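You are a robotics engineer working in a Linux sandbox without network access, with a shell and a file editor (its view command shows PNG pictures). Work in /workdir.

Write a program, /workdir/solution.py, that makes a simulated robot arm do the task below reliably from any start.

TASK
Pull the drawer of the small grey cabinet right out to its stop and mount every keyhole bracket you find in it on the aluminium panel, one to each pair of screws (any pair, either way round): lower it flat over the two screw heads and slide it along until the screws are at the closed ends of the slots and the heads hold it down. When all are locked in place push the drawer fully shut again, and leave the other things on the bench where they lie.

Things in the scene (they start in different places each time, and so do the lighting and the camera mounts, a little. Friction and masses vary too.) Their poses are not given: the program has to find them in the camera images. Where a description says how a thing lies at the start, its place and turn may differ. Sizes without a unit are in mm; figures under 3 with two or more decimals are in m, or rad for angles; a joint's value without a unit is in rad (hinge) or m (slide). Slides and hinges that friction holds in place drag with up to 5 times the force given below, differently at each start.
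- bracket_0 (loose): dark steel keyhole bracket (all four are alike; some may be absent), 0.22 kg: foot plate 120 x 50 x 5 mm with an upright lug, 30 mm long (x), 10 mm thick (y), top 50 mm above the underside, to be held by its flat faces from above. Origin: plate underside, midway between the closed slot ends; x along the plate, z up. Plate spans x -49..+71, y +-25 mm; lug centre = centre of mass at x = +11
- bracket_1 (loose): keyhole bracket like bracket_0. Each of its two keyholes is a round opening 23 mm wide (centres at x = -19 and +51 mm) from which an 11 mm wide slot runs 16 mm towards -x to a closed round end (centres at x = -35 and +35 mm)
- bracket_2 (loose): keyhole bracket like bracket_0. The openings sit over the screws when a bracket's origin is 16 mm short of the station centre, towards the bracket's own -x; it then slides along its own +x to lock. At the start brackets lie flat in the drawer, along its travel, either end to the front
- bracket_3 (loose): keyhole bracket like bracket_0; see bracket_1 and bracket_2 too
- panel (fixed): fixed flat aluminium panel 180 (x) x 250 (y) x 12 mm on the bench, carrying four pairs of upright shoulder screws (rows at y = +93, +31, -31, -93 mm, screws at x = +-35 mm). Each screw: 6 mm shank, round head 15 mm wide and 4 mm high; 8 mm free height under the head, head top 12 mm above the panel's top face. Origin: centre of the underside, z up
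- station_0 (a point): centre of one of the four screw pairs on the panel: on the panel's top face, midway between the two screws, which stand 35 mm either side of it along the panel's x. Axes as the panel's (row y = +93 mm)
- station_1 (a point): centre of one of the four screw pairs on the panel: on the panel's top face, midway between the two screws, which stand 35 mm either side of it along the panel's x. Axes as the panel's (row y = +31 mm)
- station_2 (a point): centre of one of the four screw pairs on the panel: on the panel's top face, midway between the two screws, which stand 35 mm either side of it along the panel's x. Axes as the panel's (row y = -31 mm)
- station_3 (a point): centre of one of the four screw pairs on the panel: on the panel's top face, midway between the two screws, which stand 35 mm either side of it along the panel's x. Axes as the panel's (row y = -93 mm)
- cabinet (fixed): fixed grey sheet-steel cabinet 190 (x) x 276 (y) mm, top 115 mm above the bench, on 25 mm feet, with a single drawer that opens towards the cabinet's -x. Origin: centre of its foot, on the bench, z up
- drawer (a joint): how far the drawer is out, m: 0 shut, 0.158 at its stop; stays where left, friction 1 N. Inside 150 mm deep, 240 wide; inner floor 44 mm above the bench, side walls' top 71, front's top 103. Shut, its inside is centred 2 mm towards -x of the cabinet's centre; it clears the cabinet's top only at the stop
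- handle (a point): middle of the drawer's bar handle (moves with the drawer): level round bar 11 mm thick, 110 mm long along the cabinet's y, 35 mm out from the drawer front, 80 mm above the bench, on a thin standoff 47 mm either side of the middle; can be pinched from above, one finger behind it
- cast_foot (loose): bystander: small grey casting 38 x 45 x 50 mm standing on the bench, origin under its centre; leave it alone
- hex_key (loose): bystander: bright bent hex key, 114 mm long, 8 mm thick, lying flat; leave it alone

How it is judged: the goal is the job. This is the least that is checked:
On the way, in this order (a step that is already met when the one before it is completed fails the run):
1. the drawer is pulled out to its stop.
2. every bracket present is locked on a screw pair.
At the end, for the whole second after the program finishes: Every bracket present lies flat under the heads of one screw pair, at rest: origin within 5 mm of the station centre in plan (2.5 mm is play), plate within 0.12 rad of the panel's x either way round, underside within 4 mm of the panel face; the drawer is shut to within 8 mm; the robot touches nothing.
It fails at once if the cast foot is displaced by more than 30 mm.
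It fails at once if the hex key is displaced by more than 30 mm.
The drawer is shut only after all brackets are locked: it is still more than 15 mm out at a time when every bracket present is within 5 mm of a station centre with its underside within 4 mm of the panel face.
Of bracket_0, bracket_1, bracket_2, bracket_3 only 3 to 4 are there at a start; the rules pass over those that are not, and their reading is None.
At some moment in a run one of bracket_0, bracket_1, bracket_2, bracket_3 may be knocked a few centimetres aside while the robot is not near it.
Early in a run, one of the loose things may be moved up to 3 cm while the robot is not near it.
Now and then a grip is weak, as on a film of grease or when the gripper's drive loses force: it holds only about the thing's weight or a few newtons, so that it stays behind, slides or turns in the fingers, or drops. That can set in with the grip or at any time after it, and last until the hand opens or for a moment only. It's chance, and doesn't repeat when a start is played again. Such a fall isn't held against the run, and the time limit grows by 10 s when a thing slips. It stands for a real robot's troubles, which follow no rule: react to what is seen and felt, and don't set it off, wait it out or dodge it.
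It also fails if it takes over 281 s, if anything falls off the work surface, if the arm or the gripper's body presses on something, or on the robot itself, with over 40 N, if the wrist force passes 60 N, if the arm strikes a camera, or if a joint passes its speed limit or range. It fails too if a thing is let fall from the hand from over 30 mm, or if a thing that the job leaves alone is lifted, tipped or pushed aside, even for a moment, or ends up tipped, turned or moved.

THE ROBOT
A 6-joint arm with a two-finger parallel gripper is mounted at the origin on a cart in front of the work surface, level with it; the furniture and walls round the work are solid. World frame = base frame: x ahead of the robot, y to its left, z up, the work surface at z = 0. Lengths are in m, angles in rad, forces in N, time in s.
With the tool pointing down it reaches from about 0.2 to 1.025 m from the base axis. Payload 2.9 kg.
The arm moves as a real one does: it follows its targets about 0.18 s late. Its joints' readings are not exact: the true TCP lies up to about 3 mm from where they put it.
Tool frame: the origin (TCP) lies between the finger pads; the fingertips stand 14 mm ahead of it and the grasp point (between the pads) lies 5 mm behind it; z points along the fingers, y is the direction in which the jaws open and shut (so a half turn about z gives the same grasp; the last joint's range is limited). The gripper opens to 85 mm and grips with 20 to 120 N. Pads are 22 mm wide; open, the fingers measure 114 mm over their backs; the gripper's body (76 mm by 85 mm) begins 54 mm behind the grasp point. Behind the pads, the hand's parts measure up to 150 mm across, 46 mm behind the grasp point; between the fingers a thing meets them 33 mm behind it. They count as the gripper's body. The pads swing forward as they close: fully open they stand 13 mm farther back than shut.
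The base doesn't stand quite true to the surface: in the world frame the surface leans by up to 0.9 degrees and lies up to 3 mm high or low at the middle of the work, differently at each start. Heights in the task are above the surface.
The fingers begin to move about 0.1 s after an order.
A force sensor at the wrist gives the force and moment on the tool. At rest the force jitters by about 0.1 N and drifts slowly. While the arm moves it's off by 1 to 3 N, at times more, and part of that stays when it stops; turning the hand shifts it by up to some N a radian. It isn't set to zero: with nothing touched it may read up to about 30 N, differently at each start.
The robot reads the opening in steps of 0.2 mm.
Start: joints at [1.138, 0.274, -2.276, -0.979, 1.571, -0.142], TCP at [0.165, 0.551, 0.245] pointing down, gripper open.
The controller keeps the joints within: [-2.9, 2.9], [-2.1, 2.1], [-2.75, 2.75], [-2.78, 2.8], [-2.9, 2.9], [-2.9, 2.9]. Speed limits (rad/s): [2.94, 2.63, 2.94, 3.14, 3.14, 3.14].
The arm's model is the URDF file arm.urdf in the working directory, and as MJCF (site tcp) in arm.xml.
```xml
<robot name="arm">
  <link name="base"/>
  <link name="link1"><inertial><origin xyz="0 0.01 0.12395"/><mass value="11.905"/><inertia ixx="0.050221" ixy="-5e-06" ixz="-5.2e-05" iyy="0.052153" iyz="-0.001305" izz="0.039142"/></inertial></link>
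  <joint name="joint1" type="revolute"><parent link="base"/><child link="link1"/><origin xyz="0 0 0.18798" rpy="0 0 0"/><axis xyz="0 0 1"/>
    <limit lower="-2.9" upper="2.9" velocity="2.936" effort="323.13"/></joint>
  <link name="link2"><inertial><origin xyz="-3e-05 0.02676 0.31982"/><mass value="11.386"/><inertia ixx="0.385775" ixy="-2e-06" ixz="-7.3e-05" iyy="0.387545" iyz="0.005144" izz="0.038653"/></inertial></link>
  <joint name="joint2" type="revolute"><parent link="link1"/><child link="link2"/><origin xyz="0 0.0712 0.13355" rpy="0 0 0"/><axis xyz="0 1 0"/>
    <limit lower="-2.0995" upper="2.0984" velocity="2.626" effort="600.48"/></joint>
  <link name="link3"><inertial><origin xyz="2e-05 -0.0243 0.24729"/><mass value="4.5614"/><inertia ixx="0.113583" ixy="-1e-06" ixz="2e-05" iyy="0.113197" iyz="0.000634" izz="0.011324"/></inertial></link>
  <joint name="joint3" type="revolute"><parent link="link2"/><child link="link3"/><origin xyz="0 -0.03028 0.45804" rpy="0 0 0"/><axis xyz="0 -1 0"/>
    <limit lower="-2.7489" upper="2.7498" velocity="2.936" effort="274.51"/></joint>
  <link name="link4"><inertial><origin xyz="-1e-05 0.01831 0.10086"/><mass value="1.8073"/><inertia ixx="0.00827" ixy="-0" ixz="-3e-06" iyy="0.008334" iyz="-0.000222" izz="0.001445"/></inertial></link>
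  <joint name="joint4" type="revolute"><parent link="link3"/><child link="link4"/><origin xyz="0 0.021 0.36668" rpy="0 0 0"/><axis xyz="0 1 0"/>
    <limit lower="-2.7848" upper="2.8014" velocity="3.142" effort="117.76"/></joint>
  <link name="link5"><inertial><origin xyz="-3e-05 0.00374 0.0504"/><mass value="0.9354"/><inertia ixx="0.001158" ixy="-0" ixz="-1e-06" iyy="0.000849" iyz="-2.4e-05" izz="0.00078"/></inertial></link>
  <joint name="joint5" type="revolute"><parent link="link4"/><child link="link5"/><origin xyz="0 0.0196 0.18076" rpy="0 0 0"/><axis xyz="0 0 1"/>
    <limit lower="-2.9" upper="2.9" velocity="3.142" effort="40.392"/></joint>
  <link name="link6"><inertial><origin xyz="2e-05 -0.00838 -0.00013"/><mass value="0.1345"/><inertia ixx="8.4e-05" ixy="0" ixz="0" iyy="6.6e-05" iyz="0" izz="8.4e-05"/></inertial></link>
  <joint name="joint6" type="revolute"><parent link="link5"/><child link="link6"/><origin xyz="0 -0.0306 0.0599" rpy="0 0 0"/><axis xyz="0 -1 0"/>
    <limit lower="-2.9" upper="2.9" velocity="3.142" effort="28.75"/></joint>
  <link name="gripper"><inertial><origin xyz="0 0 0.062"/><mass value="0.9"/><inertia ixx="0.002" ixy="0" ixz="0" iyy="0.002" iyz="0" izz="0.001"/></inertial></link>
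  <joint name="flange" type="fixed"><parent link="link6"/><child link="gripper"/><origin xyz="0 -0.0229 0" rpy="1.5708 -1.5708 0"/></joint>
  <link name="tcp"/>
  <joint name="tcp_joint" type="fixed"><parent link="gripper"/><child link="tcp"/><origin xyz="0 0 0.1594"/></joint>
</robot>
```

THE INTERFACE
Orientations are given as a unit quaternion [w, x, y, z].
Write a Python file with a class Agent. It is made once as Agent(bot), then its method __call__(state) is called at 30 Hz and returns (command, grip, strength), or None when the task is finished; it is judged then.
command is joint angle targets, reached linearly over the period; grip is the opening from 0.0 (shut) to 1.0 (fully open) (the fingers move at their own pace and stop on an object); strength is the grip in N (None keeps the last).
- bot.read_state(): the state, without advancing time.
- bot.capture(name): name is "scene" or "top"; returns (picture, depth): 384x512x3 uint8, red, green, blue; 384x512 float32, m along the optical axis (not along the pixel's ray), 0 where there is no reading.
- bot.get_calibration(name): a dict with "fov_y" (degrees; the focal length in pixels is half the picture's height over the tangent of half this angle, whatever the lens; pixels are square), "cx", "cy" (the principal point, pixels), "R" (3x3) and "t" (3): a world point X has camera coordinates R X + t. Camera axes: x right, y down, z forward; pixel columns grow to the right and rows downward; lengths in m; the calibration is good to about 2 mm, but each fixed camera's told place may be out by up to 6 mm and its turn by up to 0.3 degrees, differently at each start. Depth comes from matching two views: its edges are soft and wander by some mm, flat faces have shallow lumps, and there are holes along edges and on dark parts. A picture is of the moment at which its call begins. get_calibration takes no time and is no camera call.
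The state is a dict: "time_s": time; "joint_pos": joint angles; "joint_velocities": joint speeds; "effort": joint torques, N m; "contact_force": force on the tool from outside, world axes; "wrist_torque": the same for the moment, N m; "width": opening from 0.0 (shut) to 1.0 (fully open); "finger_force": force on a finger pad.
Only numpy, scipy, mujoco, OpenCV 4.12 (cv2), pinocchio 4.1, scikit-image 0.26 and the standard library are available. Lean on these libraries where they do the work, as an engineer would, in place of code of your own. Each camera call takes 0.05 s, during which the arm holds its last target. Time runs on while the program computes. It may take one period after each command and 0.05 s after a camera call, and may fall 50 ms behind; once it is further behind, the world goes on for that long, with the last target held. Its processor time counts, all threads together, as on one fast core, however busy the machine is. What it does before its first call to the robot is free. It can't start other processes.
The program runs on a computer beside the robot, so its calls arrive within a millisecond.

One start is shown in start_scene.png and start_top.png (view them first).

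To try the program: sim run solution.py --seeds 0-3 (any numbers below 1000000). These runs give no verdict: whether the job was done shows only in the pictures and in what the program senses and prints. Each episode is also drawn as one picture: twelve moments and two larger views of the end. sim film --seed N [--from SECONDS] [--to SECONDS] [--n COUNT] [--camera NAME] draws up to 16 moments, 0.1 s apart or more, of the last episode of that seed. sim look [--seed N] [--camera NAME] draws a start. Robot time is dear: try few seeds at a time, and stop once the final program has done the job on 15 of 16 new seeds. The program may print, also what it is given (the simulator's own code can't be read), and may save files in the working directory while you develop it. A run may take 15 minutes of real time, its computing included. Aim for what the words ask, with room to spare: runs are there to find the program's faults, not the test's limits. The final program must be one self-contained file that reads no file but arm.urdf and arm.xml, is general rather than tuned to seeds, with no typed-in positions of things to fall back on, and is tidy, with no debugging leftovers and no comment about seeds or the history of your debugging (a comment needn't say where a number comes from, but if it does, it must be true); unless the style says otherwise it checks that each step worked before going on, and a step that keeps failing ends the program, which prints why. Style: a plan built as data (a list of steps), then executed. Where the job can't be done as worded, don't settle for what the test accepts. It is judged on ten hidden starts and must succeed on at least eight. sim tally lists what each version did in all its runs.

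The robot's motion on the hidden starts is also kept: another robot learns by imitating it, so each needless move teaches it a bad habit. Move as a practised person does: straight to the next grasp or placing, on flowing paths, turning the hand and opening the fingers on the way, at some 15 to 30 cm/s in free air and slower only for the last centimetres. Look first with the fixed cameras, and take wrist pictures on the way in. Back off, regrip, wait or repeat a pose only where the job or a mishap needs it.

View /workdir/start_scene.png

View /workdir/start_top.png

```bash
cd /workdir; ls -la; cat arm.xml; sim --help; sim run --help; sim film --help; sim look --help; nproc; python3 -V
```

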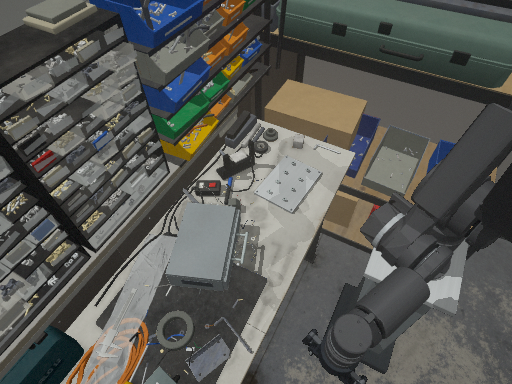

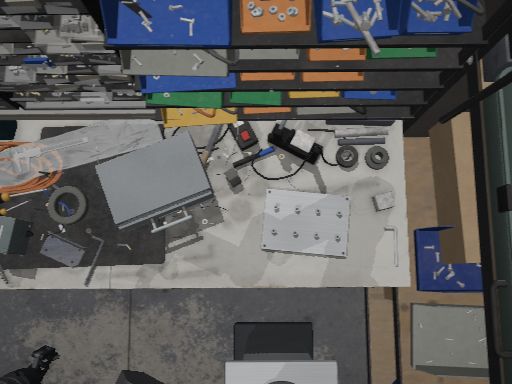

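```text
total 628
drwxr-xr-x  3 agent agent   4096 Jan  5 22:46 .
drwxr-xr-x 23 root  root    4096 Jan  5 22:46 ..
-rw-r--r--  1 agent agent   3059 Jan  1  1970 arm.urdf
-rw-r--r--  1 agent agent   2091 Jan  1  1970 arm.xml
drwxr-xr-x  2 agent agent   4096 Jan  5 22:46 pics
-rw-r--r--  1 agent agent 353074 Jan  1  1970 start_scene.png
-rw-r--r--  1 agent agent 262256 Jan  1  1970 start_top.png
<mujoco model="arm">
  <compiler angle="radian" eulerseq="XYZ"/>
  <worldbody>
    <body name="link1" pos="0 0 0.18798" euler="0 0 0">
      <joint name="joint1" axis="0 0 1" range="-2.9 2.9" armature="12.3"/>
      <inertial pos="0 0.01 0.12395" mass="11.905" fullinertia="0.050221 0.052153 0.039142 -5e-06 -5.2e-05 -0.001305"/>
      <body name="link2" pos="0 0.0712 0.13355" euler="0 0 0">
        <joint name="joint2" axis="0 1 0" range="-2.0995 2.0984" armature="34"/>
        <inertial pos="-3e-05 0.02676 0.31982" mass="11.386" fullinertia="0.385775 0.387545 0.038653 -2e-06 -7.3e-05 0.005144"/>
        <body name="link3" pos="0 -0.03028 0.45804" euler="0 0 0">
          <joint name="joint3" axis="0 -1 0" range="-2.7489 2.7498" armature="11.1"/>
          <inertial pos="2e-05 -0.0243 0.24729" mass="4.5614" fullinertia="0.113583 0.113197 0.011324 -1e-06 2e-05 0.000634"/>
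          <body name="link4" pos="0 0.021 0.36668" euler="0 0 0">
            <joint name="joint4" axis="0 1 0" range="-2.7848 2.8014" armature="1.05"/>
            <inertial pos="-1e-05 0.01831 0.10086" mass="1.8073" fullinertia="0.00827 0.008334 0.001445 -0 -3e-06 -0.000222"/>
            <body name="link5" pos="0 0.0196 0.18076" euler="0 0 0">
              <joint name="joint5" axis="0 0 1" range="-2.9 2.9" armature="0.332"/>
              <inertial pos="-3e-05 0.00374 0.0504" mass="0.9354" fullinertia="0.001158 0.000849 0.00078 -0 -1e-06 -2.4e-05"/>
              <body name="link6" pos="0 -0.0306 0.0599" euler="0 0 0">
                <joint name="joint6" axis="0 -1 0" range="-2.9 2.9" armature="0.194"/>
                <inertial pos="2e-05 -0.00838 -0.00013" mass="0.1345" fullinertia="8.4e-05 6.6e-05 8.4e-05 0 0 0"/>
                <body name="gripper" pos="0 -0.0229 0" euler="1.5708 -1.5708 0">
                  <inertial pos="0 0 0.062" mass="0.9" diaginertia="0.002 0.002 0.001"/>
                  <site name="tcp" pos="0 0 0.1594"/>
                </body>
              </body>
            </body>
          </body>
        </body>
      </body>
    </body>
  </worldbody>
</mujoco>usage: sim [-h] {run,look,film,tally} ...

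positional arguments:
  {run,look,film,tally}

options:
  -h, --help            show this help message and exit
usage: sim run [-h] [--seeds SEEDS] [--film] program

positional arguments:
  program

options:
  -h, --help     show this help message and exit
  --seeds SEEDS
  --film
usage: sim film [-h] [--seed SEED] [--from START] [--to STOP] [--n N]
                [--camera CAMERA]

options:
  -h, --help       show this help message and exit
  --seed SEED
  --from START
  --to STOP
  --n N
  --camera CAMERA
usage: sim look [-h] [--seed SEED] [--camera CAMERA]

options:
  -h, --help       show this help message and exit
  --seed SEED
  --camera CAMERA
4
Python 3.13.15
```

```bash
cd /workdir; mkdir -p dev data; cat > dev/grab.py <<'E'
import numpy as np, pickle, time, os
class Agent:
    def __init__(s,bot):
        s.bot=bot
    def __call__(s,st):
        d={'st':st}
        for n in('top','scene'):
            d[n]=[s.bot.capture(n) for _ in range(4)]
            d[n+'_cal']=s.bot.get_calibration(n)
        k=len([f for f in os.listdir('/workdir/data') if f.startswith('g')])
        fn='/workdir/data/g%d.pkl'%(int(abs(d['top_cal']['t'][0])*1e7)%100000)
        pickle.dump(d,open(fn,'wb'))
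        print(fn,st,d['top_cal'],d['scene_cal'])
        return None
E
time sim run dev/grab.py --seeds 0-5; ls data pics
```

```text
seed 0: ran (1.7 s)
  peaks (forces smoothed over 0.04 s; joint_speed as a share of its limit): {'wrist_N': 0.03, 'joint_speed': 0.0}
  printed:
    /workdir/data/g27292.pkl {'time_s': 0.0, 'joint_pos': array([ 1.13767207,  0.27428278, -2.27613006, -0.97845861,  1.57080056,
           -0.14237532]), 'joint_velocities': array([ 4.49898856e-04, -3.29832539e-04, -1.02584714e-03, -5.61159334e-04,
           -7.45023502e-04, -4.95677358e-05]), 'effort': array([-2.18051952e-02, -5.06528433e+01,  2.74525419e+01, -8.59463081e+00,
           -1.17972919e-02,  1.36225018e-02]), 'contact_force': array([  9.36705165,  18.23209504, -30.55334213]), 'wrist_torque': array([ 0.46536683, -0.56780829, -0.19538791]), 'finger_force': 0.0, 'width': 0.9989461358313818} {'fov_y': 44.664067430931915, 'cx': 258.9495103616846, 'cy': 202.50419196193013, 'R': array([[ 0.00264287, -0.99997644, -0.00633516],
           [-0.99168267, -0.00180564, -0.12869432],
           [ 0.12867985,  0.00662259, -0.99166407]]), 't': array([0.0827293 , 0.60680946, 1.31536294])} {'fov_y': 59.07491834342363, 'cx': 257.5151767145036, 'cy': 191.4931015938524, 'R': array([[-0.90253925, -0.43022285, -0.01819887],
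           [-0.33294794,  0.72402582, -0.60409625],
           [ 0.27307246, -0.5391613 , -0.79670353]]), 't': array([0.53675705, 0.19467958, 1.20601082])}
seed 1: ran (1.7 s)
  peaks (forces smoothed over 0.04 s; joint_speed as a share of its limit): {'wrist_N': 0.03, 'joint_speed': 0.0}
  printed:
    /workdir/data/g78176.pkl {'time_s': 0.0, 'joint_pos': array([ 1.13771572,  0.27430991, -2.27618597, -0.97849269,  1.57081107,
           -0.14228287]), 'joint_velocities': array([-0.00018617,  0.00038105, -0.00089612,  0.00116611,  0.00130164,
            0.00061804]), 'effort': array([-5.18184728e-01, -3.98209127e+01,  2.78675897e+01, -6.38501527e+00,
            1.86544571e-02,  3.14917546e-02]), 'contact_force': array([  2.77822332, -17.21818404,  -7.87419444]), 'wrist_torque': array([-0.19086664,  0.06314387, -0.19463603]), 'finger_force': 0.0, 'width': 0.9989461358313818} {'fov_y': 44.664067430931915, 'cx': 258.9495103616846, 'cy': 202.50419196193013, 'R': array([[-0.01915127, -0.99980031,  0.00570643],
           [-0.99556274,  0.01854355, -0.09225492],
           [ 0.09213068, -0.0074479 , -0.99571907]]), 't': array([0.0778176 , 0.57245271, 1.33077714])} {'fov_y': 59.07491834342363, 'cx': 257.5151767145036, 'cy': 191.4931015938524, 'R': array([[-0.87686122, -0.48068268,  0.00765288],
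           [-0.3867148 ,  0.69580929, -0.60522813],
           [ 0.28559773, -0.53366056, -0.79601529]]), 't': array([0.5797074 , 0.21896826, 1.203477  ])}
seed 2: ran (1.7 s)
  peaks (forces smoothed over 0.04 s; joint_speed as a share of its limit): {'wrist_N': 0.04, 'joint_speed': 0.0}
  printed:
    /workdir/data/g97038.pkl {'time_s': 0.0, 'joint_pos': array([ 1.13775181,  0.27431699, -2.27615471, -0.97846192,  1.57077211,
           -0.14225449]), 'joint_velocities': array([-5.02622033e-04, -6.14768706e-04,  3.65646176e-04, -1.45182590e-05,
            8.81091190e-04, -7.32912645e-04]), 'effort': array([ 9.90890307e-02, -4.06592725e+01,  2.73590781e+01, -8.59123575e+00,
           -7.00179100e-03, -2.43143282e-02]), 'contact_force': array([ -0.69830628,  -6.6952182 , -26.17667263]), 'wrist_torque': array([ 0.20787479,  0.36547047, -0.09795742]), 'finger_force': 0.0, 'width': 0.9989461358313818} {'fov_y': 44.664067430931915, 'cx': 258.9495103616846, 'cy': 202.50419196193013, 'R': array([[-0.02921757, -0.99942921, -0.01695818],
           [-0.99135687,  0.03114401, -0.12744254],
           [ 0.12789794,  0.01308804, -0.99170097]]), 't': array([0.08970387, 0.58786842, 1.33811291])} {'fov_y': 59.07491834342363, 'cx': 257.5151767145036, 'cy': 191.4931015938524, 'R': array([[-0.88216945, -0.47088819, -0.0064324 ],
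           [-0.37257018,  0.70620306, -0.60205373],
           [ 0.28804258, -0.52871689, -0.79842966]]), 't': array([0.54148107, 0.21665262, 1.20222458])}
seed 3: ran (1.7 s)
  peaks (forces smoothed over 0.04 s; joint_speed as a share of its limit): {'wrist_N': 0.03, 'joint_speed': 0.0}
  printed:
    /workdir/data/g89359.pkl {'time_s': 0.0, 'joint_pos': array([ 1.13770859,  0.27431072, -2.27618982, -0.97846596,  1.5708557 ,
           -0.14230094]), 'joint_velocities': array([-0.00041597,  0.00062883,  0.00019497,  0.00066417, -0.00044818,
           -0.00053782]), 'effort': array([ 6.16496603e-01, -4.06900969e+01,  2.73596681e+01, -6.33685947e+00,
            2.19888976e-02, -4.84360154e-03]), 'contact_force': array([ 8.55609208, -0.12518169,  0.62172039]), 'wrist_torque': array([-0.00286443, -0.11113118, -0.05760003]), 'finger_force': 0.0, 'width': 0.9989461358313818} {'fov_y': 44.664067430931915, 'cx': 258.9495103616846, 'cy': 202.50419196193013, 'R': array([[-0.01235256, -0.99988751, -0.00850774],
           [-0.99186078,  0.01333083, -0.12662737],
           [ 0.12672654,  0.00687432, -0.99191387]]), 't': array([0.07893592, 0.58483224, 1.33064664])} {'fov_y': 59.07491834342363, 'cx': 257.5151767145036, 'cy': 191.4931015938524, 'R': array([[-0.87382771, -0.4862338 , -0.00135118],
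           [-0.38428022,  0.69230063, -0.610777  ],
           [ 0.29791584, -0.53319464, -0.79180151]]), 't': array([0.55105786, 0.22104325, 1.20222932])}
seed 4: ran (1.7 s)
  peaks (forces smoothed over 0.04 s; joint_speed as a share of its limit): {'wrist_N': 0.03, 'joint_speed': 0.0}
  printed:
    /workdir/data/g19027.pkl {'time_s': 0.0, 'joint_pos': array([ 1.13772096,  0.27431121, -2.27617322, -0.9784372 ,  1.57081797,
           -0.14230354]), 'joint_velocities': array([-2.94934771e-05,  3.80880032e-04, -4.69209793e-04, -5.05710284e-04,
           -6.12674582e-04,  3.73646433e-04]), 'effort': array([-3.63574357e-01, -4.99199023e+01,  2.01508871e+01, -6.37765618e+00,
           -4.18228428e-02, -1.84397981e-02]), 'contact_force': array([-21.19123634,  -1.68981246,  -6.45749834]), 'wrist_torque': array([ 0.02081957,  0.66628796, -0.2309476 ]), 'finger_force': 0.0, 'width': 0.9989461358313818} {'fov_y': 44.664067430931915, 'cx': 258.9495103616846, 'cy': 202.50419196193013, 'R': array([[-0.03269022, -0.99943674,  0.00758662],
           [-0.99197927,  0.0315171 , -0.12240834],
           [ 0.12210029, -0.01152733, -0.99245083]]), 't': array([0.08190271, 0.60847611, 1.31265319])} {'fov_y': 59.07491834342363, 'cx': 257.5151767145036, 'cy': 191.4931015938524, 'R': array([[-0.88279444, -0.46951933,  0.01501917],
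           [-0.38096381,  0.69685319, -0.60766948],
           [ 0.27484641, -0.542169  , -0.794048  ]]), 't': array([0.55950386, 0.22561463, 1.23375673])}
seed 5: ran (1.7 s)
  peaks (forces smoothed over 0.04 s; joint_speed as a share of its limit): {'wrist_N': 0.03, 'joint_speed': 0.0}
  printed:
    /workdir/data/g3803.pkl {'time_s': 0.0, 'joint_pos': array([ 1.13772282,  0.27428083, -2.27617313, -0.97851892,  1.57082429,
           -0.14234735]), 'joint_velocities': array([ 0.00025355,  0.00122704, -0.00045549, -0.00127985,  0.00035519,
            0.00015443]), 'effort': array([-3.58986462e-02, -5.10626556e+01,  2.72863234e+01, -6.34483413e+00,
           -4.97314980e-02,  1.57512706e-02]), 'contact_force': array([  4.2672025 , -21.47919252,  -4.165452  ]), 'wrist_torque': array([-1.2735596 , -0.42586181,  0.88380663]), 'finger_force': 0.0, 'width': 0.9989461358313818} {'fov_y': 44.664067430931915, 'cx': 258.9495103616846, 'cy': 202.50419196193013, 'R': array([[-0.01976083, -0.99973931, -0.0114376 ],
           [-0.99047292,  0.02113446, -0.13607616],
           [ 0.13628241,  0.00863965, -0.99063235]]), 't': array([0.08038031, 0.59432431, 1.33215095])} {'fov_y': 59.07491834342363, 'cx': 257.5151767145036, 'cy': 191.4931015938524, 'R': array([[-0.87782889, -0.47880096, -0.01288746],
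           [-0.36862225,  0.69251926, -0.62010863],
           [ 0.30583342, -0.53959867, -0.78441009]]), 't': array([0.57847466, 0.23077341, 1.1967817 ])}
6 run
data:
g19027.pkl
g27292.pkl
g3803.pkl
g78176.pkl
g89359.pkl
g97038.pkl

pics:

real	0m22.913s
user	0m0.027s
sys	0m0.012s
```

```bash
cd /workdir/data; mv g27292.pkl s0.pkl; mv g78176.pkl s1.pkl; mv g97038.pkl s2.pkl; mv g89359.pkl s3.pkl; mv g19027.pkl s4.pkl; mv g3803.pkl s5.pkl; cd ..
cat > dev/u.py <<'E'
import numpy as np, pickle, cv2
def load(n): return pickle.load(open('/workdir/data/%s.pkl'%n,'rb'))
def cloud(d,c):
    f=192/np.tan(np.radians(c['fov_y']/2)); v,u=np.mgrid[:384,:512]
    P=np.stack([(u-c['cx'])/f*d,(v-c['cy'])/f*d,d],-1)
    X=(P-c['t'])@c['R']; X[d==0]=np.nan; return X
def cm(z,a,b):
    im=cv2.applyColorMap((np.clip((np.nan_to_num(z)-a)/(b-a),0,1)*255).astype('u1'),cv2.COLORMAP_TURBO); im[np.isnan(z)]=0; return im
E
cat > dev/v1.py <<'E'
from u import *
rows=[]
for s in range(6):
    d=load('s%d'%s); rgb,dep=d['top'][0]; X=cloud(dep,d['top_cal'])
    rows.append(np.hstack([rgb[100:310,:450,::-1],cm(X[100:310,:450,2],-.01,.13)]))
    a=np.array([x[1] for x in d['top']]); print(np.median(a.std(0)[150:280,100:400]), np.array([x[0] for x in d['top']]).astype(float).std(0).mean())
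cv2.imwrite('/workdir/pics/a.png',cv2.resize(np.vstack(rows[:3]),None,fx=2,fy=2,interpolation=cv2.INTER_CUBIC))
cv2.imwrite('/workdir/pics/b.png',cv2.resize(np.vstack(rows[3:]),None,fx=2,fy=2,interpolation=cv2.INTER_CUBIC))
E
python3 dev/v1.py
```

View /workdir/pics/a.png

View /workdir/pics/b.png

```text
0.0026432916 0.41018981457975595
0.0026830568 0.4338724354536173
0.0027122116 0.42372619983129295
0.0027053056 0.42918686944452866
0.0026814747 0.44190680042746666
0.00273302 0.46205840109549534
```

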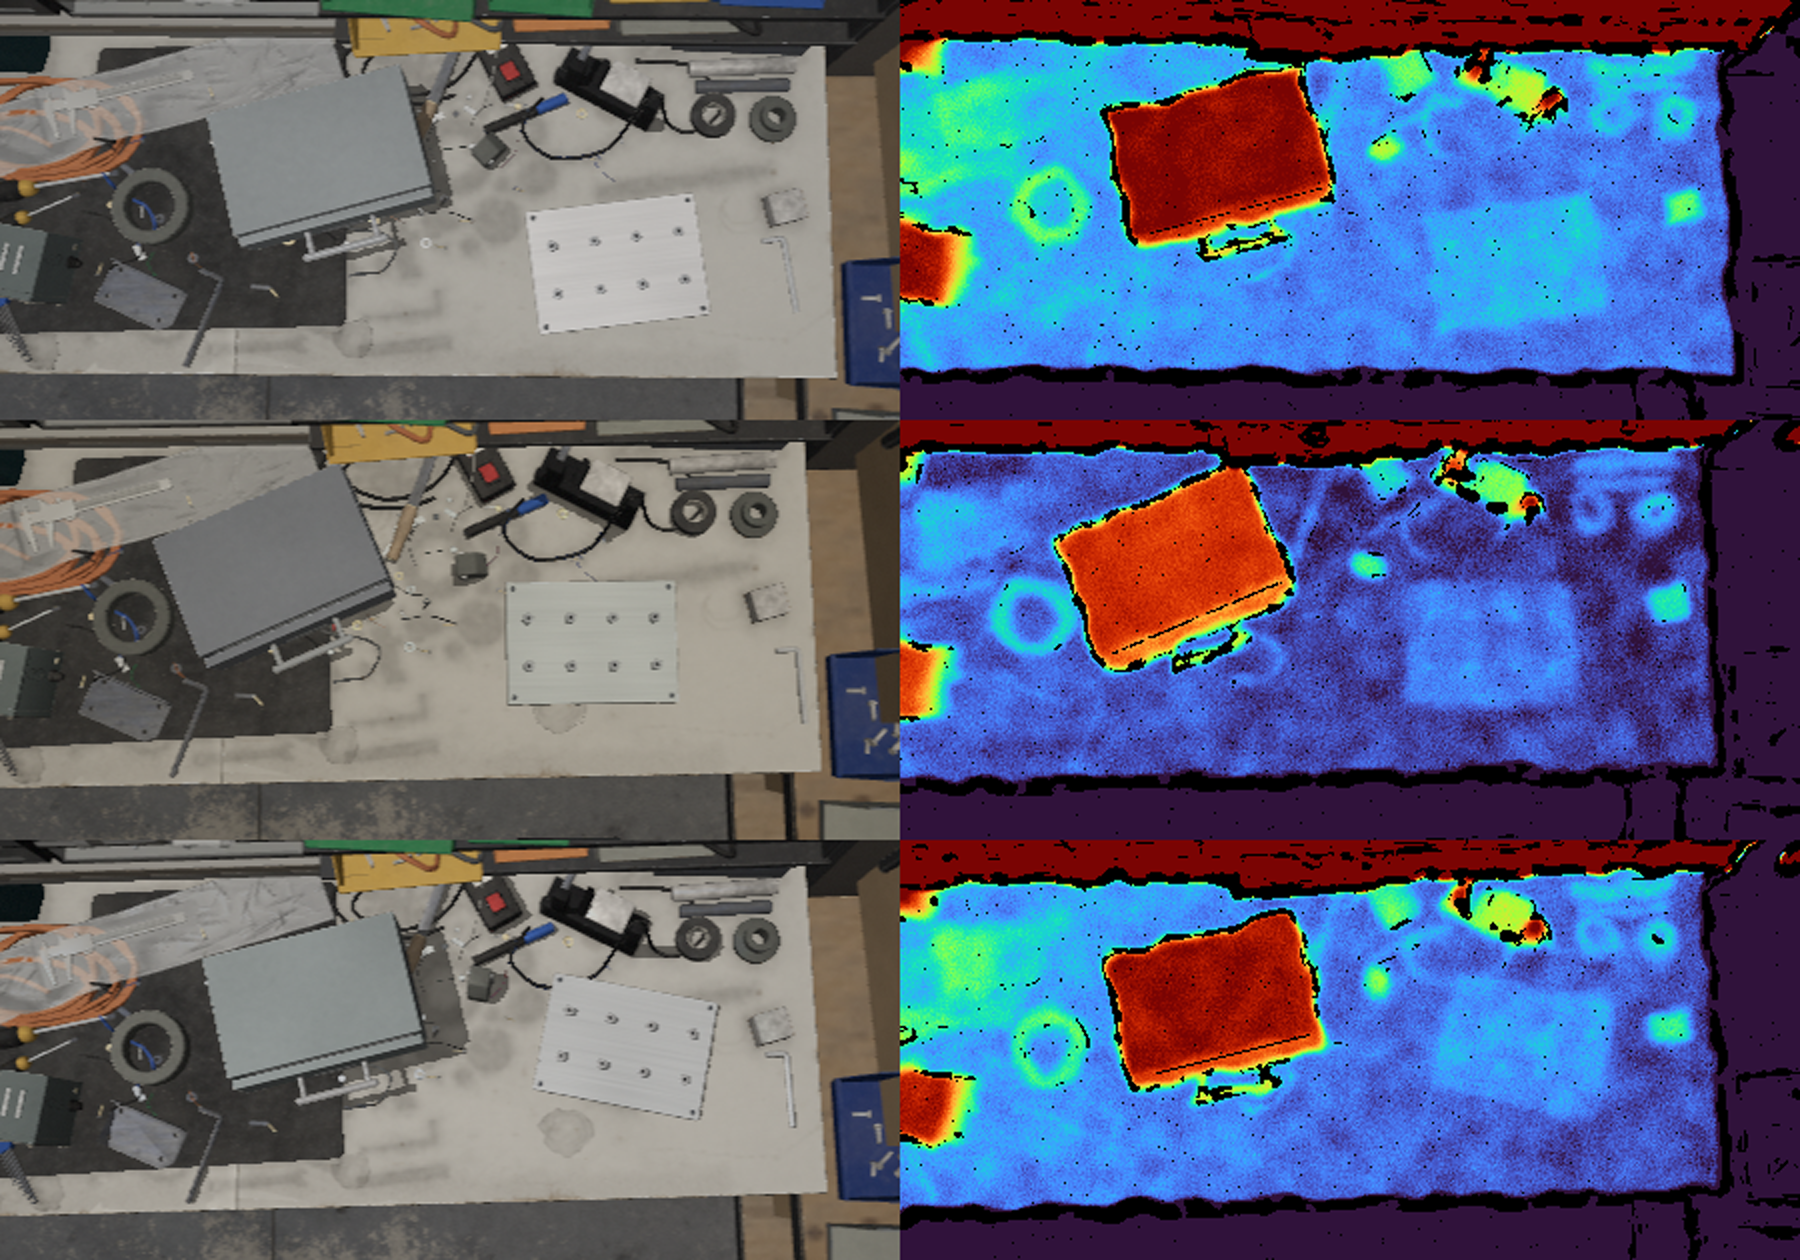

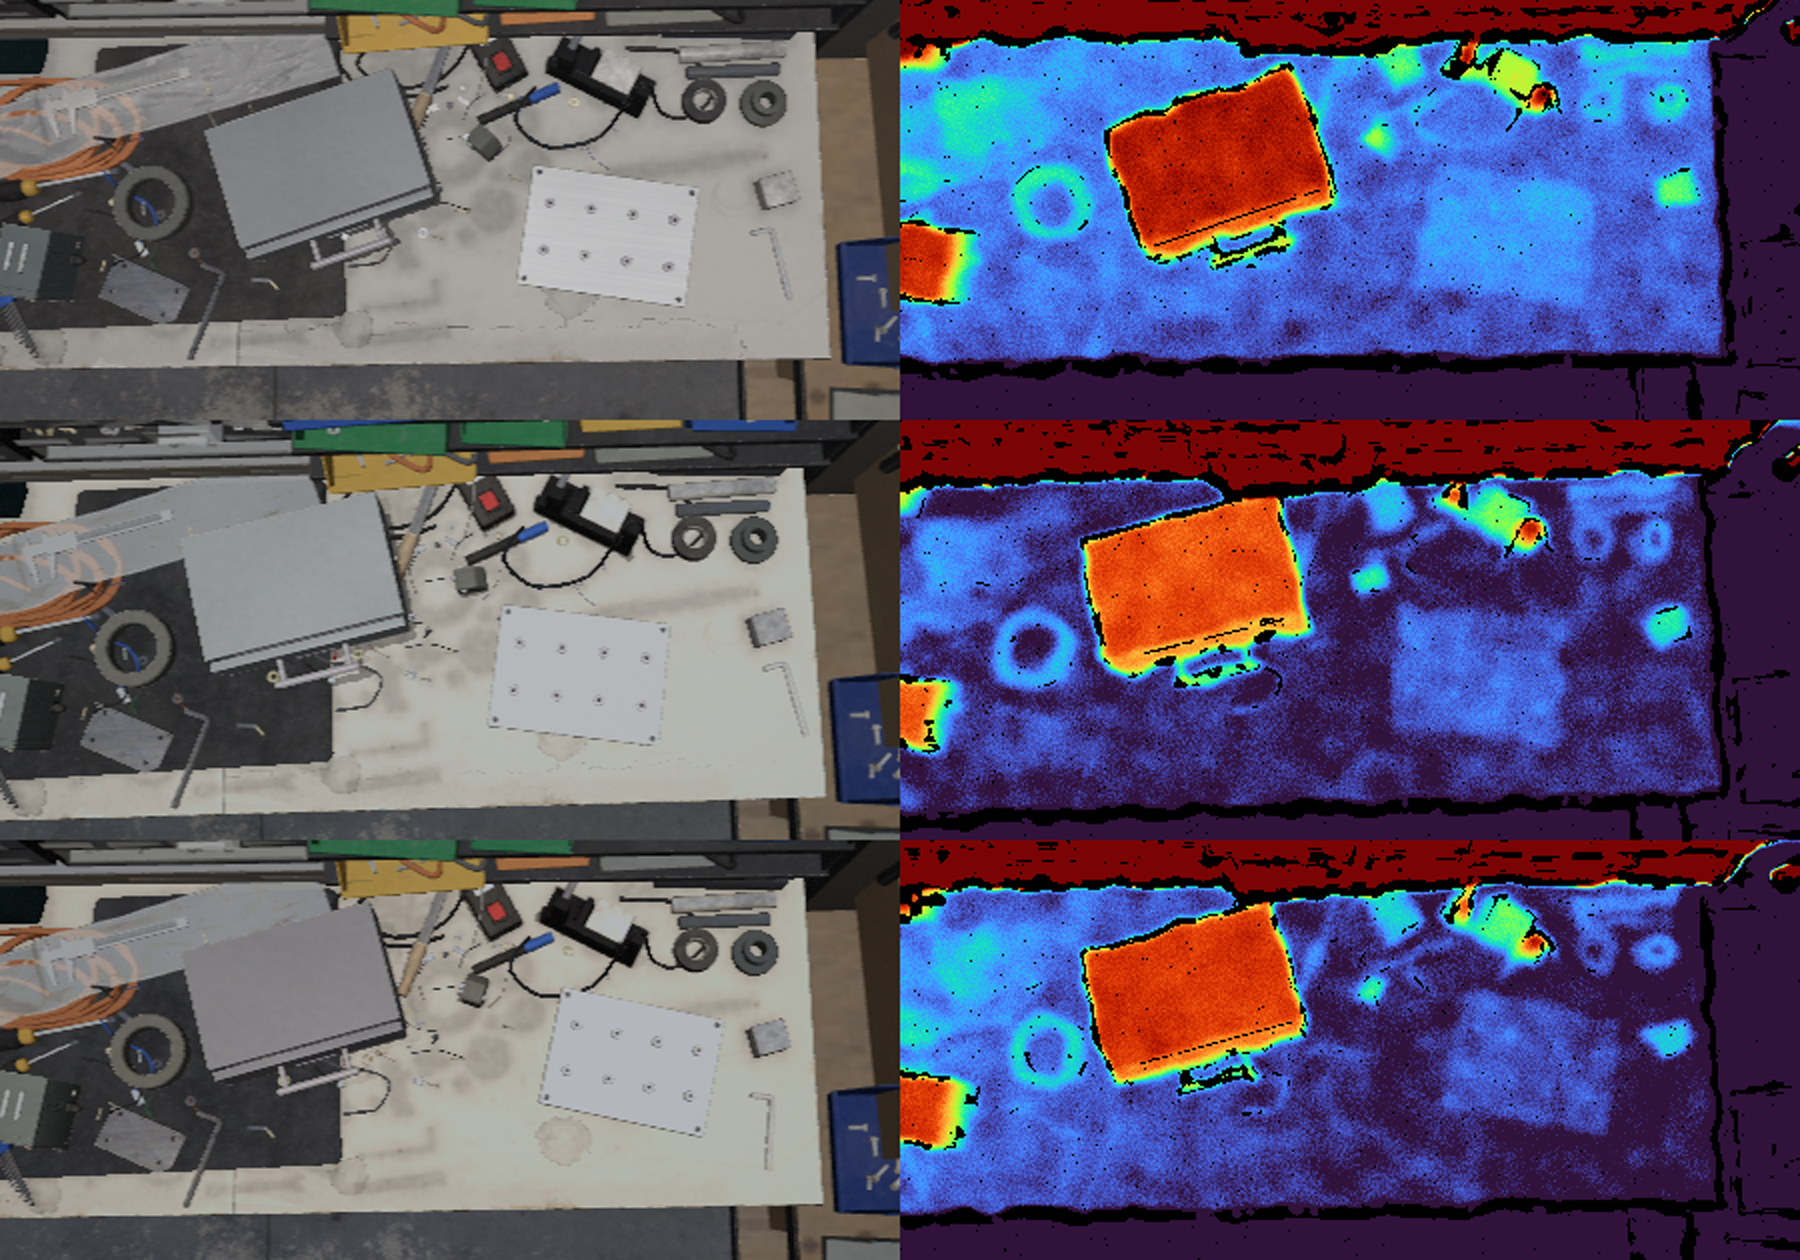

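```bash
cd /workdir; cat >> dev/u.py <<'E'
def proj(X,c):
    f=192/np.tan(np.radians(c['fov_y']/2)); P=X@c['R'].T+c['t']
    return np.stack([P[...,0]/P[...,2]*f+c['cx'],P[...,1]/P[...,2]*f+c['cy']],-1)
def ortho(im,c,z,xr,yr,res=.001):
    x,y=np.meshgrid(np.arange(xr[1],xr[0],-res),np.arange(yr[1],yr[0],-res),indexing='ij')
    uv=proj(np.stack([x,y,x*0+z],-1),c).astype('f4')
    return cv2.remap(im,uv[...,0],uv[...,1],cv2.INTER_CUBIC)
E
cat > dev/v2.py <<'E'
from u import *
from scipy import ndimage as ni
for s in range(6):
    d=load('s%d'%s)
    for n in('top','scene'):
        c=d[n+'_cal']; a=np.array([x[1] for x in d[n]]); dep=np.where((a>0).all(0),a.mean(0),0); X=cloud(dep,c).reshape(-1,3)
        X=X[(X[:,0]>.37)&(X[:,0]<.8)&(X[:,1]>-.33)&(X[:,1]<.6)&(abs(X[:,2])<.04)]
        A=np.c_[X[:,0]-.55,X[:,1]-.1,np.ones(len(X))]; m=np.ones(len(X),bool)
        for t in(.01,.007,.005,.005,.005,.005):
            p=np.linalg.lstsq(A[m],X[m,2],rcond=None)[0]; m=abs(A@p-X[:,2])<t
        print(s,n,(-c['R'].T@c['t']).round(3),np.degrees(p[:2]).round(2),round(p[2]*1e3,1))
    g=d['top'][0][0].astype(float).mean(-1); c=d['top_cal']
    us=np.arange(4,360); gy=-ni.gaussian_filter(g,(0.8,1),order=(1,0))
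    dep=d['top'][0][1]; X=cloud(dep,c)
    v0=np.array([250+np.nonzero(abs(X[250:320,u,2])<.03)[0].max() if (abs(X[250:320,u,2])<.03).any() else 280 for u in us]); l=np.polyfit(us,v0,1)
    vs=[]
    for u in us:
        a=int(np.polyval(l,u))-4; k=a+gy[a:a+12,u].argmax(); y=gy[k-1:k+2,u]; vs.append(k+.5*(y[0]-y[2])/(y[0]-2*y[1]+y[2]))
    p=np.polyfit(us-259,vs,2); print('  edge',p,np.std(vs-np.polyval(p,us-259)),'k1',p[0]*467**2/(p[2]-202.5))
d=load('s0')
a=cv2.resize(d['top'][0][0][120:280,90:370,::-1],None,fx=6,fy=6,interpolation=cv2.INTER_NEAREST)
cv2.imwrite('/workdir/pics/a.png',a)
a=cv2.resize(d['scene'][0][0][120:384,140:440,::-1],None,fx=5,fy=5,interpolation=cv2.INTER_NEAREST)
cv2.imwrite('/workdir/pics/b.png',a)
E
python3 dev/v2.py
```

View /workdir/pics/a.png

View /workdir/pics/b.png

```text
0 top [0.432 0.075 1.383] [0.39 0.7 ] 13.9
0 scene [0.22  0.74  1.088] [0.43 0.9 ] -3.7
  edge [3.74489327e-06 6.85731391e-03 2.87613513e+02] 0.2274968336198393 k1 0.009595656441885442
1 top [0.449 0.077 1.377] [-0.34  0.42] -0.4
1 scene [0.249 0.769 1.086] [-0.    0.36] 0.0
  edge [-7.16409533e-07 -1.99252062e-02  2.78282769e+02] 0.21601075747929732 k1 -0.0020616960865015
2 top [0.414 0.054 1.403] [0.77 0.88] 8.6
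2 scene [0.212 0.738 1.094] [0.85 1.11] 1.4
  edge [-2.10197054e-06 -2.86382929e-02  2.80239886e+02] 0.19666575715367776 k1 -0.005896801232015289
3 top [0.412 0.062 1.395] [1.11 0.27] 6.2
3 scene [0.208 0.756 1.088] [1.56 0.23] -10.4
  edge [-1.86656396e-06 -1.39087601e-02  2.80685293e+02] 0.2212150466355324 k1 -0.00520656832195346
4 top [0.446 0.078 1.377] [-0.32  0.06] -6.4
4 scene [0.241 0.774 1.108] [-0.08  0.11] 2.9
  edge [ 1.77310388e-06 -2.80718224e-02  2.92423495e+02] 0.1883010901339887 k1 0.00430026047861691
5 top [0.409 0.056 1.401] [0.34 0.95] -5.5
5 scene [0.227 0.763 1.089] [0.45 0.81] 4.1
  edge [ 5.28279286e-08 -1.65166491e-02  2.84221478e+02] 0.20690230837415535 k1 0.00014098117693012353
```

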